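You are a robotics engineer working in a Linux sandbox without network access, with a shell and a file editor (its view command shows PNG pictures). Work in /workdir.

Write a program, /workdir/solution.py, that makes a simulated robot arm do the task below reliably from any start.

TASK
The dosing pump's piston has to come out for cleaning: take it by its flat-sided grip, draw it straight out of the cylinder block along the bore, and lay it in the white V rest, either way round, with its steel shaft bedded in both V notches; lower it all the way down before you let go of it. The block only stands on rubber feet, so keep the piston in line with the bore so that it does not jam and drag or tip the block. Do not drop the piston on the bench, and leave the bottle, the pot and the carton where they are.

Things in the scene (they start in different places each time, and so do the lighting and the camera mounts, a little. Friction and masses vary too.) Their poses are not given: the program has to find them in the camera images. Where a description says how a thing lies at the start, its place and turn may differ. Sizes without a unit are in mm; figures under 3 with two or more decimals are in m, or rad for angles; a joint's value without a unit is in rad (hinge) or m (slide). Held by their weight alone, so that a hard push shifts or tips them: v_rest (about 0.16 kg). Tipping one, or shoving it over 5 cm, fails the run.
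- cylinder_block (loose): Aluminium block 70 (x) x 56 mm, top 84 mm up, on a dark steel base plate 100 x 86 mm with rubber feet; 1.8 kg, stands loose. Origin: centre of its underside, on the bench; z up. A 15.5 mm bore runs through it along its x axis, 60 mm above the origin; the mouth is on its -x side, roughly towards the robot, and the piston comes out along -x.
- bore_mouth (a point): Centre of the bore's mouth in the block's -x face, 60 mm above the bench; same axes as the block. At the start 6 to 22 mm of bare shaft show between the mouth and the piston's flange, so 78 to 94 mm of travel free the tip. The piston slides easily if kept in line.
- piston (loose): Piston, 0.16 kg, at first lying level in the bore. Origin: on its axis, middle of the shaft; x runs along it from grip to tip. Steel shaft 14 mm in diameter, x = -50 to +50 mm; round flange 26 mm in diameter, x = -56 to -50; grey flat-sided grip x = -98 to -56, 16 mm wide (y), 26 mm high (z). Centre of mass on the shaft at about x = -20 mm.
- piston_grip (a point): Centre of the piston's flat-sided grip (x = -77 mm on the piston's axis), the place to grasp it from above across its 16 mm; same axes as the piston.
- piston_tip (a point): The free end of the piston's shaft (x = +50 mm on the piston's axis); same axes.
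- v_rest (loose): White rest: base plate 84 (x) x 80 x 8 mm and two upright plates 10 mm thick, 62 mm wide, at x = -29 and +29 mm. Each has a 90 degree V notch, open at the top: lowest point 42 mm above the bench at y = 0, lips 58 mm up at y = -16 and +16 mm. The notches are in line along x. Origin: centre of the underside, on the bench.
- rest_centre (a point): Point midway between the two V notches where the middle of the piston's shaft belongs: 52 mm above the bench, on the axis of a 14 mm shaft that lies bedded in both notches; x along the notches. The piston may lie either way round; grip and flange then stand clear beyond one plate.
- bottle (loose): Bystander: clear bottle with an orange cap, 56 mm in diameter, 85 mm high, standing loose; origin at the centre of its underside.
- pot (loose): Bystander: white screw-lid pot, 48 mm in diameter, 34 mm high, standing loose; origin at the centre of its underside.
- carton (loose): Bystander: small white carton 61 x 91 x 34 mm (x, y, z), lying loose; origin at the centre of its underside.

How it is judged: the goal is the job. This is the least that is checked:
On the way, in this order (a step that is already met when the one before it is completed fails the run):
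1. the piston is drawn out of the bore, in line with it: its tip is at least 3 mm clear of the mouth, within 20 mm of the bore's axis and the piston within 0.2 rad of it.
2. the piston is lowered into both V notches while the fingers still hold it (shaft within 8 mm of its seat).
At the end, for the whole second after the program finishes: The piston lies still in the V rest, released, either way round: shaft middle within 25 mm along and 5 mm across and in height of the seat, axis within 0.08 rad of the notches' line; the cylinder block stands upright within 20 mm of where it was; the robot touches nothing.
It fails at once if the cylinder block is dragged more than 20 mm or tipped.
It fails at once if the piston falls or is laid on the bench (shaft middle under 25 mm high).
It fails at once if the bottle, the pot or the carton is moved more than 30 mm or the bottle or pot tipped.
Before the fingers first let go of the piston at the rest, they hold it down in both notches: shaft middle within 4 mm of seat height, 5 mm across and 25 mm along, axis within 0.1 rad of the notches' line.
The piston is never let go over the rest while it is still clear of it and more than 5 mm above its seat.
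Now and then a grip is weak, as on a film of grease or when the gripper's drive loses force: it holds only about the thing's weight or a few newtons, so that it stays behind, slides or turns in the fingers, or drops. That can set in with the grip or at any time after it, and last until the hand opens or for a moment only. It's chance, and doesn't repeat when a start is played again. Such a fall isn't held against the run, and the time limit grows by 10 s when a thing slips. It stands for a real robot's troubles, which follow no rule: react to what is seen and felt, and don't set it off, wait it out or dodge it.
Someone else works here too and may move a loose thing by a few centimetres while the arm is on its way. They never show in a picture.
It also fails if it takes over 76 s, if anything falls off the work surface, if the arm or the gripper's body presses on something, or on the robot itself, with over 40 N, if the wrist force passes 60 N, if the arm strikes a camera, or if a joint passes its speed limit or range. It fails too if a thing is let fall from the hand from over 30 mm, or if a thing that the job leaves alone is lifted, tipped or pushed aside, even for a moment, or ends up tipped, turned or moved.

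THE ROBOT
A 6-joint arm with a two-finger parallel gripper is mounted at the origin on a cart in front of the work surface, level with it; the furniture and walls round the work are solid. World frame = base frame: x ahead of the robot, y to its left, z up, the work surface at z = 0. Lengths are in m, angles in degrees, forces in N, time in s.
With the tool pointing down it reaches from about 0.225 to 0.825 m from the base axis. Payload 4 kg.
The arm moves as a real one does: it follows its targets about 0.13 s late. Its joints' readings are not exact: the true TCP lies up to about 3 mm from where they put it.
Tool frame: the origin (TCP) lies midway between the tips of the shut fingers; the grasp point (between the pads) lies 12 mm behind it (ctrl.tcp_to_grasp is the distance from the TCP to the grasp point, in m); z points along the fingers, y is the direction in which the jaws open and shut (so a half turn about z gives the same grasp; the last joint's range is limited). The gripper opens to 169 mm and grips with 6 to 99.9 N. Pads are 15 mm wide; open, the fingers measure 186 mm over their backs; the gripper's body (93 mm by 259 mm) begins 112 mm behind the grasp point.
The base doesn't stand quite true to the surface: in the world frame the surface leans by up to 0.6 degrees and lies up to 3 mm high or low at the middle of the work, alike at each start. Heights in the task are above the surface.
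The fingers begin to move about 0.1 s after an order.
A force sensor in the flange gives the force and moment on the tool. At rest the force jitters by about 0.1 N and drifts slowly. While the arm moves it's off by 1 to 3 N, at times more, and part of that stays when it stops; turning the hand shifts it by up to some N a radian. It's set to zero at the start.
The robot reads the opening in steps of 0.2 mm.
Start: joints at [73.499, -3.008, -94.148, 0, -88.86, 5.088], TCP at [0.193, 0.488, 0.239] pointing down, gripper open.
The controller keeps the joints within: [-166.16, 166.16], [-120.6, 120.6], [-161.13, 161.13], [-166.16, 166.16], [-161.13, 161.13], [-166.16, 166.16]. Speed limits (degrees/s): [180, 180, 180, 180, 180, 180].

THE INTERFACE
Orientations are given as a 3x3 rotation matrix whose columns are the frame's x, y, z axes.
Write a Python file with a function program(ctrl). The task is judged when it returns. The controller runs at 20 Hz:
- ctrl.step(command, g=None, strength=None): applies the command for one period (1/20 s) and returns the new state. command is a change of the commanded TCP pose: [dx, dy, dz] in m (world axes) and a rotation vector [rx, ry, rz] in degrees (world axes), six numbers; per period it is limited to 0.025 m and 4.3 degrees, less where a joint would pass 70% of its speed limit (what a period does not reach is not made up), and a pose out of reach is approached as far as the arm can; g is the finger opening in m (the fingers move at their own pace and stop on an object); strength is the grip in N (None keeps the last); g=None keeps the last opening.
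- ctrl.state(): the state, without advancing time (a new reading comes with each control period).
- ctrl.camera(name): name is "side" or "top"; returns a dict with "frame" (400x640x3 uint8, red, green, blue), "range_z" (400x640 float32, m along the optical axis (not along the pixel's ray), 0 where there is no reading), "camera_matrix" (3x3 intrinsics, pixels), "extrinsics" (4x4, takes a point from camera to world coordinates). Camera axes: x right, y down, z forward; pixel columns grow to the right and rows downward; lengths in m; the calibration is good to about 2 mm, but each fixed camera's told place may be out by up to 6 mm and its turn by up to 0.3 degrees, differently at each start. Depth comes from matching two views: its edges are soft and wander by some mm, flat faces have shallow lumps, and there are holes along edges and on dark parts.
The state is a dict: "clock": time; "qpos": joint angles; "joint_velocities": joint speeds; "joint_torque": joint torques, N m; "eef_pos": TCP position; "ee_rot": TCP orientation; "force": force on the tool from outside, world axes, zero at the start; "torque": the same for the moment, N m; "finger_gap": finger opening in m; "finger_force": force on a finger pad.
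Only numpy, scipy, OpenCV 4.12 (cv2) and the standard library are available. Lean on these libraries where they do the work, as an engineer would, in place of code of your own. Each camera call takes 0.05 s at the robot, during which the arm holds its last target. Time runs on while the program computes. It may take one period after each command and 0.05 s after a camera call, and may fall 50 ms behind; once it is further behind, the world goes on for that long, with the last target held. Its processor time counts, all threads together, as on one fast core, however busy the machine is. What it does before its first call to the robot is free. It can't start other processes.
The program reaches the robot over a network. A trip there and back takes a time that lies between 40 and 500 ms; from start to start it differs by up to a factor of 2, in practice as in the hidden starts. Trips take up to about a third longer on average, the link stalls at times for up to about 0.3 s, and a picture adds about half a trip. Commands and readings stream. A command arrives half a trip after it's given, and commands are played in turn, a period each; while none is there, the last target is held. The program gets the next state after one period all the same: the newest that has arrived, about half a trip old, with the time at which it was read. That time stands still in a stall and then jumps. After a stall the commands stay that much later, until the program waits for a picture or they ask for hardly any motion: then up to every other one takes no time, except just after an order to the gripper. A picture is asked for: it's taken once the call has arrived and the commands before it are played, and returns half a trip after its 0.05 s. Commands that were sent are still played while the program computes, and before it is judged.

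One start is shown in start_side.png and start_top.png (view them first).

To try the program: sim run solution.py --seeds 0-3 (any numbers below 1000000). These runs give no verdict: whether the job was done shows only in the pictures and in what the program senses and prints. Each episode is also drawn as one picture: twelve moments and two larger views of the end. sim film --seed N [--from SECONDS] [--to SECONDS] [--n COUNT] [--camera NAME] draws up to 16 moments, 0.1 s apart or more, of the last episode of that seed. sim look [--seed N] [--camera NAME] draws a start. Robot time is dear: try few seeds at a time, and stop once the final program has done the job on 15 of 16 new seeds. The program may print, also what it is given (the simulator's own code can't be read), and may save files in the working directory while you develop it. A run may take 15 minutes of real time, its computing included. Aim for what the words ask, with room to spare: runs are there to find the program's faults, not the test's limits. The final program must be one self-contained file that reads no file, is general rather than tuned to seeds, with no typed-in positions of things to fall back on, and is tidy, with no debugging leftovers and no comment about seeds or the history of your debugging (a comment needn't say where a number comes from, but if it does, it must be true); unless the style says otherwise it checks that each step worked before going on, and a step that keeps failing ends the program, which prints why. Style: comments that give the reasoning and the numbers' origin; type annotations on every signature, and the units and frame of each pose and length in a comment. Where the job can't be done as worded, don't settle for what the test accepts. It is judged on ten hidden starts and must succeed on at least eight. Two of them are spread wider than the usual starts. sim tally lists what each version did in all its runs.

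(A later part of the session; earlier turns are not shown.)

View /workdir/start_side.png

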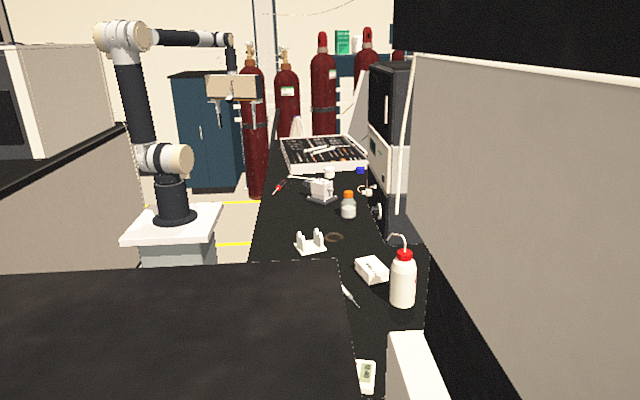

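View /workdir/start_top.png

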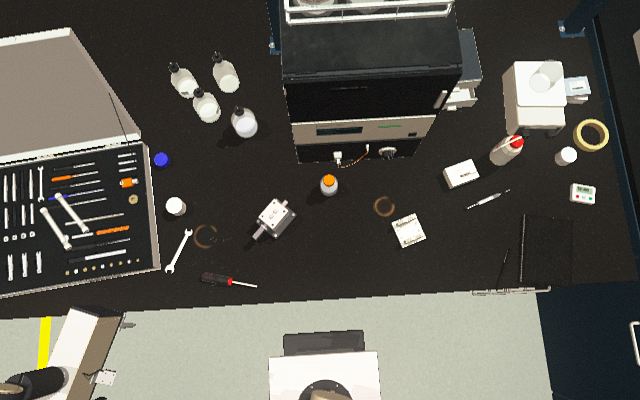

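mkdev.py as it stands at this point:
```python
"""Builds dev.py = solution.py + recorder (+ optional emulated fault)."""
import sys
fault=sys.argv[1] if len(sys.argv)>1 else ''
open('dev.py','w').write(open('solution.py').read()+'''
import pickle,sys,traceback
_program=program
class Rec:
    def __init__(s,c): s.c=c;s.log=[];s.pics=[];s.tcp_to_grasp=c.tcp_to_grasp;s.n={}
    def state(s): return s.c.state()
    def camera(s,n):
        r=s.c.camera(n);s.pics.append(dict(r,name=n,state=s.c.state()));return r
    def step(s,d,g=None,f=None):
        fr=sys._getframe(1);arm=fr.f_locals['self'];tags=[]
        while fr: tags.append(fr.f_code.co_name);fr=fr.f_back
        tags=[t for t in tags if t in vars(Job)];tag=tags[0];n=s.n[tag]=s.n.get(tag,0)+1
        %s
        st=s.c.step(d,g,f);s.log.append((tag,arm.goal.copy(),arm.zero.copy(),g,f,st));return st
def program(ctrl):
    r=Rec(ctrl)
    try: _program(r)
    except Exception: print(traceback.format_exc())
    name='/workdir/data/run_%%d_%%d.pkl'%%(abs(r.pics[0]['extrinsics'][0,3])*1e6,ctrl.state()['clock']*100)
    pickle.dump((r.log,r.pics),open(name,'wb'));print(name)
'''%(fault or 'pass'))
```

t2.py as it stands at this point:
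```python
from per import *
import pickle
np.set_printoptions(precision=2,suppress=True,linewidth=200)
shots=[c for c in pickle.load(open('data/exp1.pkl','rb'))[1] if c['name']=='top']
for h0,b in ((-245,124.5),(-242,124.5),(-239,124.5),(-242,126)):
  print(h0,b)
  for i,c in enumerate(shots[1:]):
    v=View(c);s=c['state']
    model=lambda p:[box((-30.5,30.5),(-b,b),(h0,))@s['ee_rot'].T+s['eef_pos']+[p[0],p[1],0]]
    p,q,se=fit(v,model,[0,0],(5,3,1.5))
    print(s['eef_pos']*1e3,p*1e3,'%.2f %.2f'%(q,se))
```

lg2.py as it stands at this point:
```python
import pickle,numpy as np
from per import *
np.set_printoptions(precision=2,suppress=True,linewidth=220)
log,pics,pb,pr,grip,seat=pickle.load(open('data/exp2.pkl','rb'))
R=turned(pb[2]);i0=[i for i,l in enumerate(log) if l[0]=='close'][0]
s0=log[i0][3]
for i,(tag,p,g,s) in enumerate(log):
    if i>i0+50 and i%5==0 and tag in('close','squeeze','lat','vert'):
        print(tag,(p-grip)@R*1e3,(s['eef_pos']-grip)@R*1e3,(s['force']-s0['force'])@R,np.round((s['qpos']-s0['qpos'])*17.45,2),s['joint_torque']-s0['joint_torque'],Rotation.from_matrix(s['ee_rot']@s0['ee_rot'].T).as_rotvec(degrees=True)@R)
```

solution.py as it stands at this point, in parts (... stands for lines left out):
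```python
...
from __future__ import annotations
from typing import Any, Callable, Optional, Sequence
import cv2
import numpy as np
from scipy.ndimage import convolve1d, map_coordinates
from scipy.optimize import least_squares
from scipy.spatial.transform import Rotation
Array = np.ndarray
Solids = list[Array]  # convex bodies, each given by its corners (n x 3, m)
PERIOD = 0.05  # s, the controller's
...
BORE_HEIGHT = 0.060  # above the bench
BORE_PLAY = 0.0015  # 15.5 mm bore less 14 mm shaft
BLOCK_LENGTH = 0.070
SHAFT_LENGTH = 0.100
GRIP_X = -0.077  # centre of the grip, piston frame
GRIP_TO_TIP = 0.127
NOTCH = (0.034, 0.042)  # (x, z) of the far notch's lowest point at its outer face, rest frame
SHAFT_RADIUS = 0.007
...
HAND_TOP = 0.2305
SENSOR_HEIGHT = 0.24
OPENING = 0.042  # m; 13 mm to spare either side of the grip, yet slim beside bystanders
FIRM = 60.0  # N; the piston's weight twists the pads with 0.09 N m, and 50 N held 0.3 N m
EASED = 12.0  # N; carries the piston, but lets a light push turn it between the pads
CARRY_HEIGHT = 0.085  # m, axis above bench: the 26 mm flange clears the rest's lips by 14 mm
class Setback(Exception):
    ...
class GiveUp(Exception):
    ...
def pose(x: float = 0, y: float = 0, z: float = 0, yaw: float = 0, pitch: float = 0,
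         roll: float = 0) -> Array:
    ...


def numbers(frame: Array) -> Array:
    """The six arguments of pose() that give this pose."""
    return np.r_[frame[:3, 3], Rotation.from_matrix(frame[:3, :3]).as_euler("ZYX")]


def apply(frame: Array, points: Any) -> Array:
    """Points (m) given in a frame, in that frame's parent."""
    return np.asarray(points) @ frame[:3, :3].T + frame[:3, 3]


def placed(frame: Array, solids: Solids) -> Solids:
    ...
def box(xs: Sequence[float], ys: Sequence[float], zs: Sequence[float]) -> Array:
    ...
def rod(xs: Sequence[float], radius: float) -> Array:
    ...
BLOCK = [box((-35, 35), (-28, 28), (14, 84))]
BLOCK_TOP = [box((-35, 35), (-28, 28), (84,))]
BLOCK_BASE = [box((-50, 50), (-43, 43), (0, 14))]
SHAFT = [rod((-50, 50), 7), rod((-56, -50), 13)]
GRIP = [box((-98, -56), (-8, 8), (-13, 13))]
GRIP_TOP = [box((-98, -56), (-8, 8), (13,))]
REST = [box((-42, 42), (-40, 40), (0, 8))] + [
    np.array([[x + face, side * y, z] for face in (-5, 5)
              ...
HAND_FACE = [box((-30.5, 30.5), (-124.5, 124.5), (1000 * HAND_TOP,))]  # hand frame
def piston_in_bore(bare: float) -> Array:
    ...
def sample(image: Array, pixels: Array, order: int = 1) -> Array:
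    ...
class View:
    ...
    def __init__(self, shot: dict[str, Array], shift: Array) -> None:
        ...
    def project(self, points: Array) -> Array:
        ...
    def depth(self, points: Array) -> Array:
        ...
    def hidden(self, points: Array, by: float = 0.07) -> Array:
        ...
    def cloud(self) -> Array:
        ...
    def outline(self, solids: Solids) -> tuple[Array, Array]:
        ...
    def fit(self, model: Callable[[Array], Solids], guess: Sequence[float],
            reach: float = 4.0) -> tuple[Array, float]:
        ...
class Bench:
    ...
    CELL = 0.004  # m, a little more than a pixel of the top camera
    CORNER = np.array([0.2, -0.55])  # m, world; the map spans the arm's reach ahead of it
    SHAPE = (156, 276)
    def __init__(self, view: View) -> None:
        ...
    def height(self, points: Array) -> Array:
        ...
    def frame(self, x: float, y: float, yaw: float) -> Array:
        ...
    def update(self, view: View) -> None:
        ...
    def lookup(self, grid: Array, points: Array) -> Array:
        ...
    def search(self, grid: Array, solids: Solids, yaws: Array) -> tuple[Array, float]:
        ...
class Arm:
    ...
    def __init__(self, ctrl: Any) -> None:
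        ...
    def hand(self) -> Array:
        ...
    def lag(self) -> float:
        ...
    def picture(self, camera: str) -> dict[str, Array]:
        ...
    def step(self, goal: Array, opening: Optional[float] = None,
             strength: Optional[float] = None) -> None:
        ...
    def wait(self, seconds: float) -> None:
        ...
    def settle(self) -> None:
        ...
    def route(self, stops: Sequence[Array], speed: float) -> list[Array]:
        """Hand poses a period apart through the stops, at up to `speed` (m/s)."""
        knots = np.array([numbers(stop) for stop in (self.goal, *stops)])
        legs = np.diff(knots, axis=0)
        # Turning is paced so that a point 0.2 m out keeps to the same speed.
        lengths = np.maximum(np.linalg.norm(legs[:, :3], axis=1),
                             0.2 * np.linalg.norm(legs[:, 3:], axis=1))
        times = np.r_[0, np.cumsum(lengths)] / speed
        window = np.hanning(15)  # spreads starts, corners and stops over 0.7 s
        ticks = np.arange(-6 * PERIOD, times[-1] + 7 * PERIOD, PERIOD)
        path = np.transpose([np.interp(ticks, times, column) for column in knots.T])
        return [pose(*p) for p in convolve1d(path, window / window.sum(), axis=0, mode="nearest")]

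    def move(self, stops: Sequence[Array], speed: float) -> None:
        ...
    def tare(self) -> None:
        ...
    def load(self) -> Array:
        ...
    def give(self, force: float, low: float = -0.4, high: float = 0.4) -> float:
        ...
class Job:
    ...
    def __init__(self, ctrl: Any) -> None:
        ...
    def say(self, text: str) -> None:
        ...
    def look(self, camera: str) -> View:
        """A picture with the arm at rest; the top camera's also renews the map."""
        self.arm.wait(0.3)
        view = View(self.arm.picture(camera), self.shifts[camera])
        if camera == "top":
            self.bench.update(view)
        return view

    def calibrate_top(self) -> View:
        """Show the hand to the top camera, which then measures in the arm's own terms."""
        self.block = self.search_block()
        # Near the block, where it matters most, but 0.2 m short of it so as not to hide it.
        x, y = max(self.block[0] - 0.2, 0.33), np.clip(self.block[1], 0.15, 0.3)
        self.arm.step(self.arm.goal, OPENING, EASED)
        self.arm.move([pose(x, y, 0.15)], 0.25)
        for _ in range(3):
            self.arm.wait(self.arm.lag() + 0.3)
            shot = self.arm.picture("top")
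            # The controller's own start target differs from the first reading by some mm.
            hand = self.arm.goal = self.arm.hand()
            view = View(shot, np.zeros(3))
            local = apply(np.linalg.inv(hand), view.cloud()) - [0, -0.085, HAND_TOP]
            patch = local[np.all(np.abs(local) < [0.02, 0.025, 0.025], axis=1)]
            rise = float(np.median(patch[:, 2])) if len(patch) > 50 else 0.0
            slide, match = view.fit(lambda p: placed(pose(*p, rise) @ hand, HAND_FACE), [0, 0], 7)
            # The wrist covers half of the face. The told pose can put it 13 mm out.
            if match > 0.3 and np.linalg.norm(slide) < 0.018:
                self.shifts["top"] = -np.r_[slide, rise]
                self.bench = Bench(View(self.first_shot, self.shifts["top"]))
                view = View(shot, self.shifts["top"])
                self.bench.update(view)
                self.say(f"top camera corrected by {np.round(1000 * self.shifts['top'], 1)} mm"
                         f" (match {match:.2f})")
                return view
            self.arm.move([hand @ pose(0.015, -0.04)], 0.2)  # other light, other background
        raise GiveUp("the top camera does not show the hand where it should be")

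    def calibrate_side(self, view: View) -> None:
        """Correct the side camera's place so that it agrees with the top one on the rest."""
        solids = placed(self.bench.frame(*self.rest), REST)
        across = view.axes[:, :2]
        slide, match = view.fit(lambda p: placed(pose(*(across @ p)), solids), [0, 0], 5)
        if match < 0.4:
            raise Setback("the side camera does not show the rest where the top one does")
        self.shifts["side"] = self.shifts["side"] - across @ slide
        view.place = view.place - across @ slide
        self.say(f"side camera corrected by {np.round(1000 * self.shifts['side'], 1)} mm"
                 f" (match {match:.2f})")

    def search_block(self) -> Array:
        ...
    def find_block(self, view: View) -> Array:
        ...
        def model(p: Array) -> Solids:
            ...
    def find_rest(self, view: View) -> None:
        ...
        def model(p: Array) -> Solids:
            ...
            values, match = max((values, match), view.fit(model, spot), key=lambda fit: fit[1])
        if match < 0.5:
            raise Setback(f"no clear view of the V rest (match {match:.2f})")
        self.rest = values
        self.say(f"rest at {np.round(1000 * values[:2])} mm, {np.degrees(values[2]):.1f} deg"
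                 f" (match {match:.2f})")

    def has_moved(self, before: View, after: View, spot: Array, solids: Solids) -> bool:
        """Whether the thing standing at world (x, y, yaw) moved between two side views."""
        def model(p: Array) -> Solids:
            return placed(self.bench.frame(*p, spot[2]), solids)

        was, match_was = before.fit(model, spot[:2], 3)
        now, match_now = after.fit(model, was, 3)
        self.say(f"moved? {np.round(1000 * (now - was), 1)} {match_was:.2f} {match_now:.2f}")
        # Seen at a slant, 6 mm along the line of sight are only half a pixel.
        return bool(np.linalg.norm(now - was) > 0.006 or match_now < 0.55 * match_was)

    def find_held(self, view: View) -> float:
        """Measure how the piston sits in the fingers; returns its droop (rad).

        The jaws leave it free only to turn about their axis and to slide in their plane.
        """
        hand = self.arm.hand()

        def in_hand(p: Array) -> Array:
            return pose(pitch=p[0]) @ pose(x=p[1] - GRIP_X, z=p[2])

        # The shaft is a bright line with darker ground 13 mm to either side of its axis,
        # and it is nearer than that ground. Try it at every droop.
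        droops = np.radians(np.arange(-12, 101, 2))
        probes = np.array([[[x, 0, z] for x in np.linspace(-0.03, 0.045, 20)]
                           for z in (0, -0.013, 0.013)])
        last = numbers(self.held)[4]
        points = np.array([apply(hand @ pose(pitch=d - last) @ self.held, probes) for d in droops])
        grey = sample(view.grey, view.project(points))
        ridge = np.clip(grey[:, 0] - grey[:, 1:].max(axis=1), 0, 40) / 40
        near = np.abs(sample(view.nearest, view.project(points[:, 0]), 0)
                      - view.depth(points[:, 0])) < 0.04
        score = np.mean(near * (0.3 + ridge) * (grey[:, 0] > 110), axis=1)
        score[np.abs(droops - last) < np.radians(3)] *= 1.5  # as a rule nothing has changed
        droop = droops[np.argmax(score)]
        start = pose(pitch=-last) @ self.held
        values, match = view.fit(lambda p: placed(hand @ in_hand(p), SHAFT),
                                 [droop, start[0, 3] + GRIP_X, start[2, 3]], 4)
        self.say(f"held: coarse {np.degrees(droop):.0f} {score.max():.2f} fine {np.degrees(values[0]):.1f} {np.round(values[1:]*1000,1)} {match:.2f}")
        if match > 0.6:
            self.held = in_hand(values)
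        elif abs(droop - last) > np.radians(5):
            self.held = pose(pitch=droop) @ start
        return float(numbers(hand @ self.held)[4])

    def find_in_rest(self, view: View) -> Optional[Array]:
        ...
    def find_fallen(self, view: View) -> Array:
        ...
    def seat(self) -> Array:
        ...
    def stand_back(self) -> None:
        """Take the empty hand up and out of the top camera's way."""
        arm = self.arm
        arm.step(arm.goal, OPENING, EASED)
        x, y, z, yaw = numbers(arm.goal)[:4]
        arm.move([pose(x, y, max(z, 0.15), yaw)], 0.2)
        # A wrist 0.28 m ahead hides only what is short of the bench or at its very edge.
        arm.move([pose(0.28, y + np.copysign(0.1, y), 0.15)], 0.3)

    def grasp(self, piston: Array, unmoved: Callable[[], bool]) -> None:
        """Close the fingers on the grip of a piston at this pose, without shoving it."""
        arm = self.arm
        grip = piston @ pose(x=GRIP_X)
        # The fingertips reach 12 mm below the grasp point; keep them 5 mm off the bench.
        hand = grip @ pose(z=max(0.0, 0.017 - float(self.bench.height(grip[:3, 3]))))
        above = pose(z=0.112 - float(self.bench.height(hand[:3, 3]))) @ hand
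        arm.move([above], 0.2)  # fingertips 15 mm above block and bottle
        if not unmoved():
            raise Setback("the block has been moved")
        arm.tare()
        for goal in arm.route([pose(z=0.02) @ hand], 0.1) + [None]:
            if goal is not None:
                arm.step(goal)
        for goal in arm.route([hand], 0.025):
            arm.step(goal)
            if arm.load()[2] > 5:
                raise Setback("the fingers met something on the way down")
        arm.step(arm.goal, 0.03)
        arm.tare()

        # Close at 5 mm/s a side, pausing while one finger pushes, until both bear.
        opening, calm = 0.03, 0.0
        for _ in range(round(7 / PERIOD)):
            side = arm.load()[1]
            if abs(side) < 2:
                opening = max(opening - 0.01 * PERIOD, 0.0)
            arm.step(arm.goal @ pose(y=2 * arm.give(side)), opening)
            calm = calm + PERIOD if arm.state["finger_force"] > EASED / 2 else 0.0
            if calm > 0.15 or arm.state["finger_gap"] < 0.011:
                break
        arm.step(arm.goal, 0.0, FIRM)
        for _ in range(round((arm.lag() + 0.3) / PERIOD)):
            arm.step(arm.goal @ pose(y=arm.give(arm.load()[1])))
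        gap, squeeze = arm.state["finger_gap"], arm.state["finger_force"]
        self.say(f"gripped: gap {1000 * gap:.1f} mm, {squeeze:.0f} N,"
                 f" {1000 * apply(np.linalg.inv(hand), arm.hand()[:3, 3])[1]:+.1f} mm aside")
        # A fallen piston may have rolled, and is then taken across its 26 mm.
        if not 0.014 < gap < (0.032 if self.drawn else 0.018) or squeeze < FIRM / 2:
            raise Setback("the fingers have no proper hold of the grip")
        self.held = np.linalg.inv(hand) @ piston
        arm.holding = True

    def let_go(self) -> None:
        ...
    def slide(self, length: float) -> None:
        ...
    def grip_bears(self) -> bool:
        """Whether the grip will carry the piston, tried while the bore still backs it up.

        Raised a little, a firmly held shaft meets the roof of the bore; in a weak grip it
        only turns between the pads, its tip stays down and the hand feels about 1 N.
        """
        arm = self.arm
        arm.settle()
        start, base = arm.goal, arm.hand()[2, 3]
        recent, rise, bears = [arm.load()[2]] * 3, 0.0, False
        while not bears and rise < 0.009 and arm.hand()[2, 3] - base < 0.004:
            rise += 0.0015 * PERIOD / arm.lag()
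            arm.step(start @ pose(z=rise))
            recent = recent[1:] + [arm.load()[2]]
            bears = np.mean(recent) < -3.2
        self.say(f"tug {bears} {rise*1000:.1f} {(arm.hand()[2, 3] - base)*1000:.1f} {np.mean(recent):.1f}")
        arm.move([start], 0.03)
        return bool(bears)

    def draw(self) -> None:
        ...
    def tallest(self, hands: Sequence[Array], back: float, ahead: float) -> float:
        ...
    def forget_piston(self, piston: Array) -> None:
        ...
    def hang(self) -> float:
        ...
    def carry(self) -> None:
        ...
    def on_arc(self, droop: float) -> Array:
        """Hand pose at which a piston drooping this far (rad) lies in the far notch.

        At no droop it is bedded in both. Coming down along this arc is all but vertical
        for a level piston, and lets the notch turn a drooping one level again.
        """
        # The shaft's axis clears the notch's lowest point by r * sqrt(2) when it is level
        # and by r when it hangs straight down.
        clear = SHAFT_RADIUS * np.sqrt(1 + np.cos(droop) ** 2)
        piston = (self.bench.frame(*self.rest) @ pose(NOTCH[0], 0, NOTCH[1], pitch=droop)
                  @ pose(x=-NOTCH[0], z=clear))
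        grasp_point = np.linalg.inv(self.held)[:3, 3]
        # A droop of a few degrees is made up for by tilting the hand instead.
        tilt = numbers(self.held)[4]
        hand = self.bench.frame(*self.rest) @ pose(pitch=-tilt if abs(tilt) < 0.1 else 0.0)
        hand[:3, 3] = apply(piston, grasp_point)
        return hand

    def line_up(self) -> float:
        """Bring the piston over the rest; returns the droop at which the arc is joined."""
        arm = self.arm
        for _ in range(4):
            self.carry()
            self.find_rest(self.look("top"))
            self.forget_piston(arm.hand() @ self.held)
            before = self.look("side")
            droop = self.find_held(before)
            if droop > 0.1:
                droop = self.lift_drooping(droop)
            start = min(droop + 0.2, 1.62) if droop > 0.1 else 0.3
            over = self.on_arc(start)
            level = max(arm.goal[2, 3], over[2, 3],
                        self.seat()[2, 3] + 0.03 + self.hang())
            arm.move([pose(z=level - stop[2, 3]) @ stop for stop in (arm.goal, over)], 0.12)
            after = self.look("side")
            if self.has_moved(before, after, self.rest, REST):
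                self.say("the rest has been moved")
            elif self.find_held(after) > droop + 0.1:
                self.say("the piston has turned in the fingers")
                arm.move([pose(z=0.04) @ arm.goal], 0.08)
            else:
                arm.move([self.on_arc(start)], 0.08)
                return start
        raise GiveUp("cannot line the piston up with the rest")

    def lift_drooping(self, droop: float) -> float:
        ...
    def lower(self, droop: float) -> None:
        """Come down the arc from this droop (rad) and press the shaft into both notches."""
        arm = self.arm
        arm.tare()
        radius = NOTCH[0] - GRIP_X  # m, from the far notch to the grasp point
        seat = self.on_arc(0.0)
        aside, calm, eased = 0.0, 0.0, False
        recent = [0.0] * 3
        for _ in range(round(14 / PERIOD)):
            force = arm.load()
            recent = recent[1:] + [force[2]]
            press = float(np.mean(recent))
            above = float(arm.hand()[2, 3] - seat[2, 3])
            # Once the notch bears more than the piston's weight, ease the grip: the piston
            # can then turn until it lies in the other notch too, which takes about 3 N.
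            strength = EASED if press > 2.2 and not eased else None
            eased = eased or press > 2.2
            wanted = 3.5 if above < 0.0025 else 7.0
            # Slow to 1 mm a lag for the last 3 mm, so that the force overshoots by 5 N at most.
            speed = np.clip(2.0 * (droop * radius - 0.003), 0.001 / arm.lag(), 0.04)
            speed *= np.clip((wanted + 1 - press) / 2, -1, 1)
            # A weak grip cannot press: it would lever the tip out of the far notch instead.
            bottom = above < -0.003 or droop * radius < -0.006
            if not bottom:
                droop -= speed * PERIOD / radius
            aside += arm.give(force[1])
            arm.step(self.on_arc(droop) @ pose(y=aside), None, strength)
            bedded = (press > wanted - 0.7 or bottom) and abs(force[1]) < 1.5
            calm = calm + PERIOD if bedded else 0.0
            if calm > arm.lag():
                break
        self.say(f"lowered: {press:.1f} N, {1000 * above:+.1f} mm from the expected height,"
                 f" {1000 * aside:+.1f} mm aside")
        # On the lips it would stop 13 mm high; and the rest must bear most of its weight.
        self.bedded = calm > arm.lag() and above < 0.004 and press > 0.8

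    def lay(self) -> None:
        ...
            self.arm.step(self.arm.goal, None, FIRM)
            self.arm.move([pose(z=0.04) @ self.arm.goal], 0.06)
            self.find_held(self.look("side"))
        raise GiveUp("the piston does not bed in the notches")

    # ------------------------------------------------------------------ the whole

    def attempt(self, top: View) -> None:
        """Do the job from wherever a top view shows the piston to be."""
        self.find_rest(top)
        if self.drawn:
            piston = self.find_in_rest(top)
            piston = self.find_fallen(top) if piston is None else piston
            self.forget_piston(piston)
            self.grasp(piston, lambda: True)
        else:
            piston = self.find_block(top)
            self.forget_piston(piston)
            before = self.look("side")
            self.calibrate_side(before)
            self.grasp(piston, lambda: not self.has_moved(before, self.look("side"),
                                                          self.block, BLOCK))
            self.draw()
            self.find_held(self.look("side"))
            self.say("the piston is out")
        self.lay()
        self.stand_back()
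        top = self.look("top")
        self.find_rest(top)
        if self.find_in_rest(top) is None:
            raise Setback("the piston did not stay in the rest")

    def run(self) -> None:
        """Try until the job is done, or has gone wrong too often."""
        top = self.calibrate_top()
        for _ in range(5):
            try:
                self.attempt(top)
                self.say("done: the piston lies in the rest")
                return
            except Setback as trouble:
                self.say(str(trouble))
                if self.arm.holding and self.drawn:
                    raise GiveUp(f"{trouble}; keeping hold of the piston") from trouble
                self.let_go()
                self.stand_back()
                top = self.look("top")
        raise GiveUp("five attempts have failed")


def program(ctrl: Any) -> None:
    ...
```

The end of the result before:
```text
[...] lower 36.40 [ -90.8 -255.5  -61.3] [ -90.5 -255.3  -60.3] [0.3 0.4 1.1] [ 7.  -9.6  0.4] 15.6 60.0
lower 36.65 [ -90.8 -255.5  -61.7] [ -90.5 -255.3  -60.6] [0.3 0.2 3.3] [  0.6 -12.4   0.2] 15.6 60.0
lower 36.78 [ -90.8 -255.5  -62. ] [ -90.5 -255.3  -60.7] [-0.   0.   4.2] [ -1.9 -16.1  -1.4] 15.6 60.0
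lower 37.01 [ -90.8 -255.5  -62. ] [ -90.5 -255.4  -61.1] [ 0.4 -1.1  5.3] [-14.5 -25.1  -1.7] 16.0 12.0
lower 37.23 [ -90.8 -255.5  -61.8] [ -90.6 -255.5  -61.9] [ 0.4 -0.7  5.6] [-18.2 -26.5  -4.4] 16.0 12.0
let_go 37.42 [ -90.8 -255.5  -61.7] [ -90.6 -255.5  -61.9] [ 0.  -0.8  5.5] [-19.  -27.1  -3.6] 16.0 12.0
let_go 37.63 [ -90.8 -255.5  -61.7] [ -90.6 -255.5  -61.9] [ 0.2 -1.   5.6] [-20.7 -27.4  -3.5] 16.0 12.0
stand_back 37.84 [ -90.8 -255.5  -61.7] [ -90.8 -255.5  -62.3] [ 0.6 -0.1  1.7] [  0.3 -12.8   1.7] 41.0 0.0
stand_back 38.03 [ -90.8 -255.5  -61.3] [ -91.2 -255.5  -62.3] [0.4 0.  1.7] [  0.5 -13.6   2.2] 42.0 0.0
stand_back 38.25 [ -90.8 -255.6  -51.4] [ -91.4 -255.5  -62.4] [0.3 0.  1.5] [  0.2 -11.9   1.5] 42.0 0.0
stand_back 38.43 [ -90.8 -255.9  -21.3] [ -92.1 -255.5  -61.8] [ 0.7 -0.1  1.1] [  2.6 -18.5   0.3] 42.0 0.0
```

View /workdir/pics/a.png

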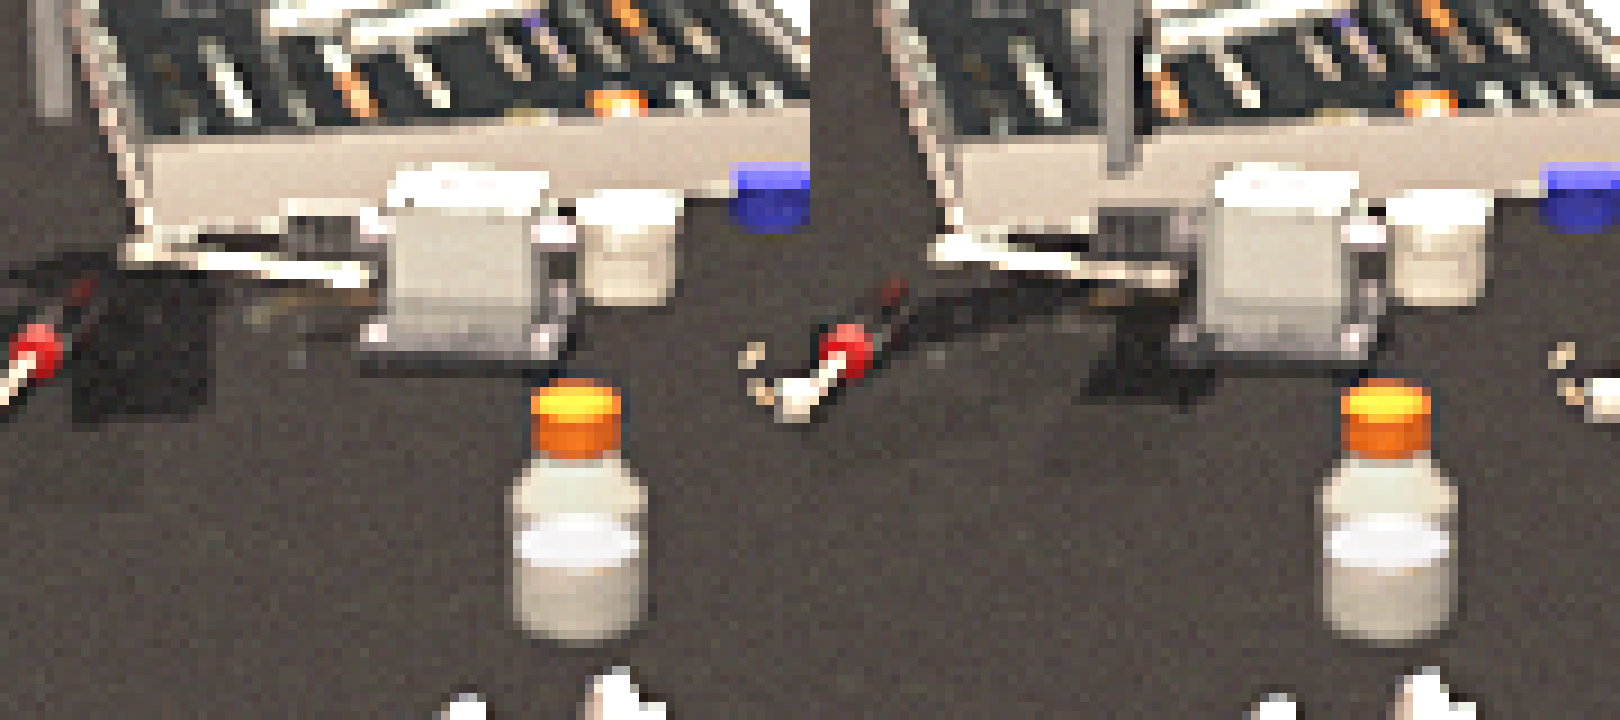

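```bash
cd /workdir; python3 - <<'E'
s=open('solution.py').read()
a=s.index("    def has_moved("); b=s.index("    def find_held(")
s=s[:a]+'''    def has_moved(self, before: View, after: View, spot: Array, solids: Solids) -> bool:
        """Whether the thing standing at world (x, y, yaw) moved between two side views."""
        mask = np.zeros(before.grey.shape, np.float32)
        for solid in placed(self.bench.frame(*spot), solids):
            corners = np.round(before.project(solid)).astype(np.int32)
            cv2.fillConvexPoly(mask, cv2.convexHull(corners), 1.0)
        mask = cv2.dilate(mask, np.ones((3, 3), np.uint8))
        left, top, width, height = cv2.boundingRect(mask.astype(np.uint8))
        patch = np.s_[top:top + height, left:left + width]
        # Compare fine detail only, which the arm's shadow changes least.
        was, now = (v.grey - cv2.GaussianBlur(v.grey, (0, 0), 2) for v in (before, after))
        around = np.pad(now, 12)[top:top + height + 24, left:left + width + 24]
        likeness = cv2.matchTemplate(around, was[patch], cv2.TM_CCORR_NORMED, mask=mask[patch])
        self.say(f"moved? {likeness[12, 12]:.2f} {np.nanmax(likeness):.2f}")
        # One pixel is 4 mm across the line of sight and 10 mm along it.
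        return bool(likeness[12, 12] < max(np.nanmax(likeness), 0.6))

'''+s[b:]
open('solution.py','w').write(s)
E
cat > t4.py <<'E'
from solution import *
import pickle
def mk(pics):
    j=Job.__new__(Job);j.say=lambda t:print('   ',t);j.shifts={'top':np.zeros(3),'side':np.zeros(3)};j.rest=np.zeros(3);j.drawn=False
    v=View([p for p in pics if p['name']=='top'][0],np.zeros(3));j.bench=Bench(v);j.find_rest(v);j.find_block(v);return j
for f in ['data/exp1.pkl','data/exp2.pkl','data/run_296559_4029.pkl','data/run_304344_4105.pkl']:
    pics=pickle.load(open(f,'rb'))[1];j=mk(pics);S=[View(p,np.zeros(3)) for p in pics if p['name']=='side'];j.say=lambda t:print(t,end=' ')
    for v in S[1:6]:
        print(j.has_moved(S[0],v,j.block,BLOCK),end=' | ');print(j.has_moved(S[0],v,j.rest,REST))
    # synthetic move of the block only
    for d in ((0,1),(0,2),(2,0),(-3,1)):
        import copy;v=copy.copy(S[1]);m=np.zeros(v.grey.shape,np.float32)
        for s in placed(j.bench.frame(*j.block),BLOCK+BLOCK_BASE): cv2.fillConvexPoly(m,cv2.convexHull(np.round(v.project(s)).astype(np.int32)),1.)
        m=cv2.dilate(m,np.ones((3,3)));v.grey=np.where(np.roll(m,d[::-1],(0,1))>0,np.roll(v.grey,d[::-1],(0,1)),v.grey);print(d,j.has_moved(S[0],v,j.block,BLOCK),end=';')
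    print()
E
python3 t4.py
```

```text
    rest at [ 619. -143.] mm, -11.5 deg (match 1.00)
    block at [588. 317.] mm, 29.4 deg, 16 mm of shaft showing (match 0.92)
moved? 1.00 1.00 False | moved? 1.00 1.00 False
moved? 0.99 0.99 False | moved? 1.00 1.00 False
moved? 1.00 1.00 False | moved? 1.00 1.00 False
moved? 0.99 0.99 False | moved? -0.21 0.87 True
moved? 1.00 1.00 False | moved? -0.21 0.86 True
moved? 0.44 0.99 (0, 1) True;moved? -0.01 0.96 (0, 2) True;moved? 0.51 0.99 (2, 0) True;moved? 0.10 0.99 (-3, 1) True;
    rest at [546. -51.] mm, 22.5 deg (match 1.00)
    block at [657.  95.] mm, -27.9 deg, 12 mm of shaft showing (match 0.92)
moved? 0.98 0.98 False | moved? 1.00 1.00 False
moved? 0.82 0.82 False | moved? 1.00 1.00 False
moved? 0.86 0.86 False | moved? 0.97 0.97 False
moved? 0.85 0.85 False | moved? 0.83 0.83 False
moved? 0.86 0.86 False | moved? 0.83 0.83 False
moved? 0.66 0.96 (0, 1) True;moved? 0.41 0.92 (0, 2) True;moved? 0.44 0.97 (2, 0) True;moved? 0.43 0.93 (-3, 1) True;
    rest at [ 587. -261.] mm, 17.3 deg (match 0.98)
    block at [591. 283.] mm, -12.7 deg, 10 mm of shaft showing (match 0.93)
moved? 0.93 0.93 False | moved? 1.00 1.00 False
moved? 0.99 0.99 False | moved? 1.00 1.00 False
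moved? 0.93 0.93 False | moved? 1.00 1.00 False
moved? 0.99 0.99 False | moved? 1.00 1.00 False
moved? 0.93 0.93 False | moved? 1.00 1.00 False
moved? 0.42 0.93 (0, 1) True;moved? 0.00 0.93 (0, 2) True;moved? 0.32 0.91 (2, 0) True;moved? 0.32 0.93 (-3, 1) True;
    rest at [514. -94.] mm, -25.4 deg (match 1.00)
    block at [657. 152.] mm, -13.2 deg, 5 mm of shaft showing (match 0.93)
moved? 1.00 1.00 False | moved? 1.00 1.00 False
moved? 0.85 0.85 False | moved? 1.00 1.00 False
moved? 0.85 0.85 False | moved? 1.00 1.00 False
moved? 0.85 0.85 False | moved? 0.97 0.97 False
moved? 0.58 1.00 (0, 1) True;moved? 0.30 0.99 (0, 2) True;moved? 0.36 0.99 (2, 0) True;moved? 0.37 0.95 (-3, 1) True;
```

```bash
cd /workdir; python3 - <<'E'
s=open('solution.py').read()
def rep(a,b):
    global s
    assert s.count(a)==1,(s.count(a),a); s=s.replace(a,b)
rep('''        knots = np.array([numbers(stop) for stop in (self.goal, *stops)])
''','''        knots = np.array([numbers(stop) for stop in (self.goal, *stops)])
        bearing = np.arctan2(knots[:, 1], knots[:, 0])
        knots[:, 3] = bearing + wrap(knots[:, 3] - bearing)  # the way the last joint can turn
''')
rep('''def apply(frame''','''def wrap(angle: Any) -> Any:
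    """The same angle (rad) between -pi and pi."""
    return (angle + np.pi) % (2 * np.pi) - np.pi


def apply(frame''')
rep('''    def calibrate_top(self) -> View:
        """Show the hand to the top camera, which then measures in the arm's own terms."""''','''    def calibrate_top(self) -> tuple[View, View]:
        """Show the hand to the top camera, which then measures in the arm's own terms.

        Returns a side and a top view, as survey() does.
        """''')
rep('''            self.arm.wait(self.arm.lag() + 0.3)
            shot = self.arm.picture("top")
''','''            side = self.look("side")
            self.arm.wait(0.2)
            shot = self.arm.picture("top")
''')
rep('''                return view
            self.arm.move([hand''','''                return side, view
            self.arm.move([hand''')
rep('''        """A picture with the arm at rest; the top camera's also renews the map."""
        self.arm.wait(0.3)
        view = View(self.arm.picture(camera), self.shifts[camera])
        if camera == "top":
            self.bench.update(view)
        return view
''','''        """A picture, once the arm has come to rest."""
        self.arm.wait(0.3)
        return View(self.arm.picture(camera), self.shifts[camera])

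    def survey(self) -> tuple[View, View]:
        """A side view and then a top view, which renews the map.

        In this order, whatever is moved after the top view differs from the side view too.
        """
        side = self.look("side")
        top = View(self.arm.picture("top"), self.shifts["top"])
        self.bench.update(top)
        return side, top
''')
rep('''        if match < 0.4:
            raise Setback("the side camera does not show the rest where the top one does")
        self.shifts["side"] = self.shifts["side"] - across @ slide
        view.place = view.place - across @ slide
''','''        if match > 0.55:
            self.shifts["side"] = self.shifts["side"] - across @ slide
            view.place = view.place - across @ slide
''')
rep('''        arm.move([pose(0.28, y + np.copysign(0.1, y), 0.15)], 0.3)''','''        arm.move([pose(0.28, y, 0.15)], 0.3)''')
rep('''        for goal in arm.route([pose(z=0.02) @ hand], 0.1) + [None]:
            if goal is not None:
                arm.step(goal)
        for goal in arm.route([hand], 0.025):''','''        for goal in arm.route([hand], 0.05):''')
rep('''        arm.step(arm.goal, 0.0, FIRM)
''','''        # The joints have about 1 mm of play, which the closing fingers take up at no force.
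        # Make that the goal, or the arm would pull back against the bore once it moves.
        played = apply(np.linalg.inv(arm.goal), arm.hand()[:3, 3])[1]
        arm.step(arm.goal @ pose(y=played), 0.0, FIRM)
''')
rep("rise += 0.0015 * PERIOD / arm.lag()","rise += 0.001 * PERIOD / arm.lag()")
rep("bears = np.mean(recent) < -3.2","bears = np.mean(recent) < -3.0")
rep('''            self.find_rest(self.look("top"))
            self.forget_piston(arm.hand() @ self.held)
            before = self.look("side")
''','''            before, top = self.survey()
            self.find_rest(top)
            self.forget_piston(arm.hand() @ self.held)
            self.calibrate_side(before)
''')
rep('''pose(pitch=-tilt if abs(tilt) < 0.1 else 0.0)''','''pose(pitch=0.01 - tilt if abs(tilt) < 0.1 else 0.0)''')
rep('''            strength = EASED if press > 2.2 and not eased else None
            eased = eased or press > 2.2
            wanted = 3.5 if above < 0.0025 else 7.0''','''            early = above > 0.003
            strength = EASED if early and press > 2.2 and not eased else None
            eased = eased or strength is not None
            wanted = 7.0 if early else 3.5''')
rep('''    def attempt(self, top: View) -> None:
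        """Do the job from wherever a top view shows the piston to be."""
        self.find_rest(top)
''','''    def attempt(self, side: View, top: View) -> None:
        """Do the job from wherever a survey shows the piston to be."""
        self.find_rest(top)
        self.calibrate_side(side)
''')
rep('''            before = self.look("side")
            self.calibrate_side(before)
            self.grasp(piston, lambda: not self.has_moved(before, self.look("side"),''','''            self.grasp(piston, lambda: not self.has_moved(side, self.look("side"),''')
rep('''        top = self.look("top")
        self.find_rest(top)
        if self''','''        top = self.look("top")
        self.bench.update(top)
        self.find_rest(top)
        if self''')
rep("top = self.calibrate_top()","views = self.calibrate_top()")
rep("self.attempt(top)","self.attempt(*views)")
rep('''                top = self.look("top")
        raise''','''                views = self.survey()
        raise''')
open('solution.py','w').write(s)
E
python3 mkdev.py; sim run dev.py --seeds 7-10
```

```text
seed 7: stopped at 76.00 s: out of time (76.0 s, 1.56 s of it while the program computed)
  peaks (forces smoothed over 0.04 s; joint_speed as a share of its limit): {'wrist_N': 5.61, 'joint_speed': 0.22}
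  printed:
      4.3 s  top camera corrected by [ 0.2 -0.8 -1.3] mm (match 0.51)
      4.3 s  rest at [ 468. -243.] mm, -11.2 deg (match 1.00)
      4.3 s  side camera corrected by [ 8.  -2.  -3.7] mm (match 0.86)
      4.3 s  block at [683. 219.] mm, -26.9 deg, 17 mm of shaft showing (match 0.93)
      7.0 s  moved? 0.97 0.97
     13.5 s  gripped: gap 16.0 mm, 9 N, -0.7 mm aside
     13.5 s  the fingers have no proper hold of the grip
     18.3 s  rest at [ 468. -243.] mm, -11.2 deg (match 1.00)
     18.3 s  side camera corrected by [ 8.  -2.  -3.8] mm (match 0.89)
     18.3 s  no clear view of the piston in the block (match 0.87)
     21.2 s  rest at [ 468. -243.] mm, -11.2 deg (match 1.00)
     21.2 s  side camera corrected by [ 8.  -2.  -3.8] mm (match 0.89)
     21.2 s  block at [683. 219.] mm, -27.5 deg, 17 mm of shaft showing (match 0.93)
     24.3 s  moved? 0.97 0.97
     30.5 s  gripped: gap 15.8 mm, 25 N, -0.5 mm aside
     30.5 s  the fingers have no proper hold of the grip
     35.1 s  rest at [ 468. -243.] mm, -11.2 deg (match 1.00)
     35.1 s  side camera corrected by [ 8.  -1.9 -3.7] mm (match 0.79)
     35.1 s  block at [683. 219.] mm, -26.9 deg, 17 mm of shaft showing (match 0.93)
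     38.5 s  moved? 0.97 0.97
     44.3 s  gripped: gap 15.6 mm, 60 N, -0.1 mm aside
     49.2 s  tug True 3.1 1.6 -3.0
     52.9 s  held: coarse 0 1.92 fine -0.2 [12.9  0.4] 0.70
     52.9 s  the piston is out
     52.9 s  carry lane 0.290 tallest 0.057 height 0.085
     60.4 s  rest at [ 468. -243.] mm, -11.2 deg (match 1.00)
     60.4 s  side camera corrected by [ 8.  -2.  -3.8] mm (match 0.85)
     60.4 s  held: coarse -2 1.85 fine 0.6 [22.6  1.9] 0.70
     62.7 s  moved? 0.98 0.98
     62.7 s  held: coarse 0 1.56 fine 1.3 [20.8  3.3] 0.61
     67.8 s  lowered: 3.7 N, +1.4 mm from the expected height, -0.4 mm aside
     71.3 s  rest at [ 468. -242.] mm, -11.7 deg (match 0.97)
     71.3 s  the piston did not stay in the rest
     74.1 s  rest at [ 468. -242.] mm, -11.7 deg (match 0.97)
     74.1 s  side camera corrected by [ 7.9 -1.9 -3.6] mm (match 0.70)
     74.1 s  fallen [ 479.6 -255.3  -13.6] 0.70 0.26
     74.1 s  cannot find the piston on the bench
seed 8: ran (48.0 s, 0.95 s of it while the program computed)
  peaks (forces smoothed over 0.04 s; joint_speed as a share of its limit): {'wrist_N': 6.55, 'joint_speed': 0.27}; upsets: ['v_rest was moved 16 mm at 29.7 s']
  printed:
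      4.5 s  top camera corrected by [-0.   1.7 -1.8] mm (match 0.58)
      4.5 s  rest at [ 439. -298.] mm, -15.1 deg (match 1.00)
      4.5 s  side camera corrected by [-2.4  1.   1.9] mm (match 0.86)
      4.5 s  block at [592. 146.] mm, 3.1 deg, 8 mm of shaft showing (match 0.89)
      7.1 s  moved? 0.90 0.90
     13.3 s  gripped: gap 15.6 mm, 60 N, +0.0 mm aside
     19.0 s  tug True 3.3 1.8 -3.2
     22.8 s  held: coarse -2 1.95 fine -0.9 [ 1.1 -1.1] 0.97
     22.8 s  the piston is out
     22.8 s  carry lane 0.290 tallest 0.057 height 0.085
     28.9 s  rest at [ 439. -298.] mm, -15.2 deg (match 1.00)
     28.9 s  side camera corrected by [-2.4  1.   1.9] mm (match 0.85)
     28.9 s  held: coarse 0 1.41 fine 3.1 [-1.7  7.6] 0.65
     31.5 s  moved? -0.13 0.88
     31.5 s  the rest has been moved
     31.5 s  carry lane 0.290 tallest 0.057 height 0.085
     35.0 s  rest at [ 448. -285.] mm, -14.9 deg (match 1.00)
     35.0 s  side camera corrected by [-2.3  1.   1.9] mm (match 0.83)
     35.0 s  held: coarse 4 1.35 fine 3.3 [-1.5  7.5] 0.65
     37.6 s  moved? 0.94 0.94
     37.6 s  held: coarse 4 1.95 fine -1.7 [-0.6 -1.3] 0.98
     42.8 s  lowered: 5.3 N, +0.9 mm from the expected height, -0.1 mm aside
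     46.4 s  rest at [ 449. -285.] mm, -14.1 deg (match 0.79)
     46.4 s  in rest [-4.6  0. ] 0.11
     46.4 s  done: the piston lies in the rest
    /workdir/data/run_295388_4645.pkl
seed 9: ran (56.72 s, 1.13 s of it while the program computed)
  peaks (forces smoothed over 0.04 s; joint_speed as a share of its limit): {'wrist_N': 7.15, 'joint_speed': 0.24}; upsets: ['v_rest was moved 22 mm at 27.7 s']
  printed:
      4.3 s  top camera corrected by [-7.4 -2.9 -1.5] mm (match 0.54)
      4.3 s  rest at [ 562. -248.] mm, -1.1 deg (match 0.99)
      4.3 s  side camera corrected by [ 5.5 -2.2 -4.7] mm (match 0.92)
      4.3 s  block at [617.  13.] mm, -9.9 deg, 10 mm of shaft showing (match 0.82)
      7.0 s  moved? 1.00 1.00
     12.5 s  gripped: gap 15.6 mm, 60 N, +0.2 mm aside
     17.9 s  tug True 3.4 1.9 -3.3
     21.6 s  held: coarse -2 1.95 fine 0.0 [-2.   1.7] 0.95
     21.6 s  the piston is out
     21.6 s  carry lane 0.339 tallest 0.057 height 0.085
     27.1 s  rest at [ 562. -248.] mm, -1.3 deg (match 0.81)
     27.1 s  side camera corrected by [ 5.6 -2.3 -4.9] mm (match 0.89)
     27.1 s  held: coarse -2 1.95 fine -0.1 [-0.3  0. ] 0.94
     29.6 s  moved? 0.07 0.70
     29.6 s  the rest has been moved
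     29.6 s  carry lane 0.290 tallest 0.120 height 0.147
     34.6 s  rest at [ 603. -434.] mm, -63.4 deg (match 0.50)
     34.6 s  side camera corrected by [ 5.6 -2.3 -4.9] mm (match 0.25)
     34.6 s  held: coarse -2 1.95 fine -0.6 [-0.7 -0.3] 0.98
     38.1 s  moved? 0.99 0.99
     38.1 s  held: coarse -2 1.95 fine -0.3 [ 2.3 -1.2] 0.96
     46.0 s  lowered: 0.4 N, -3.9 mm from the expected height, +0.0 mm aside
     48.2 s  held: coarse -2 1.95 fine 0.4 [1. 0.] 0.90
     48.2 s  carry lane 0.290 tallest 0.120 height 0.148
     55.1 s  no clear view of the V rest (match 0.23)
    stopped: no clear view of the V rest (match 0.23); keeping hold of the piston
    /workdir/data/run_294146_5528.pkl
seed 10: ran (69.57 s, 0.9 s of it while the program computed)
  peaks (forces smoothed over 0.04 s; joint_speed as a share of its limit): {'wrist_N': 6.47, 'joint_speed': 0.22}
  printed:
      4.3 s  top camera corrected by [-0.2 -0.9 -3.6] mm (match 0.57)
      4.3 s  rest at [ 526. -303.] mm, 18.6 deg (match 0.97)
      4.3 s  side camera corrected by [ 0.5 -3.1 -7.8] mm (match 0.89)
      4.3 s  block at [636. 206.] mm, -6.6 deg, 14 mm of shaft showing (match 0.93)
      6.8 s  moved? 0.93 0.93
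     12.4 s  gripped: gap 15.6 mm, 60 N, +0.0 mm aside
     17.8 s  tug True 3.3 1.8 -3.2
     21.6 s  held: coarse -2 1.95 fine -0.1 [-1.2 -0.1] 0.92
     21.6 s  the piston is out
     21.6 s  carry lane 0.290 tallest 0.053 height 0.085
     29.6 s  rest at [ 526. -303.] mm, 18.6 deg (match 0.97)
     29.6 s  side camera corrected by [ 0.5 -3.1 -7.8] mm (match 0.89)
     29.6 s  held: coarse -2 1.95 fine -0.9 [ 0.9 -1.6] 0.94
     32.1 s  moved? 0.90 0.90
     32.1 s  held: coarse -2 1.95 fine -1.0 [-0.5 -2.1] 0.94
     36.8 s  lowered: 5.1 N, +2.0 mm from the expected height, -0.2 mm aside
     40.6 s  rest at [ 525. -299.] mm, 19.9 deg (match 0.94)
     40.6 s  the piston did not stay in the rest
     43.5 s  rest at [ 525. -299.] mm, 19.9 deg (match 0.94)
     43.5 s  side camera corrected by [ 1.1 -3.1 -7.6] mm (match 0.74)
     43.5 s  in rest [3.1 0.6] 0.87
     51.1 s  gripped: gap 15.6 mm, 60 N, +0.5 mm aside
     51.1 s  carry lane 0.290 tallest 0.047 height 0.085
     55.9 s  rest at [ 523. -293.] mm, 21.0 deg (match 0.97)
     55.9 s  side camera corrected by [ 0.9 -3.  -7.6] mm (match 0.87)
     55.9 s  held: coarse 2 1.95 fine 2.5 [-1.8 -0.2] 0.95
     58.4 s  moved? 0.91 0.91
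     58.4 s  held: coarse 2 1.95 fine 2.4 [-3.3 -0.2] 0.93
     64.3 s  lowered: 3.4 N, +0.9 mm from the expected height, -0.2 mm aside
     68.1 s  rest at [ 520. -288.] mm, 22.4 deg (match 0.93)
     68.1 s  in rest [3.6 0.6] 0.87
     68.1 s  done: the piston lies in the rest
    /workdir/data/run_309191_6809.pkl
seed 7 drawn, picture: /workdir/pics/film_10_7.png
seed 8 drawn, picture: /workdir/pics/film_10_8.png
seed 9 drawn, picture: /workdir/pics/film_10_9.png
seed 10 drawn, picture: /workdir/pics/film_10_10.png
4 run
```

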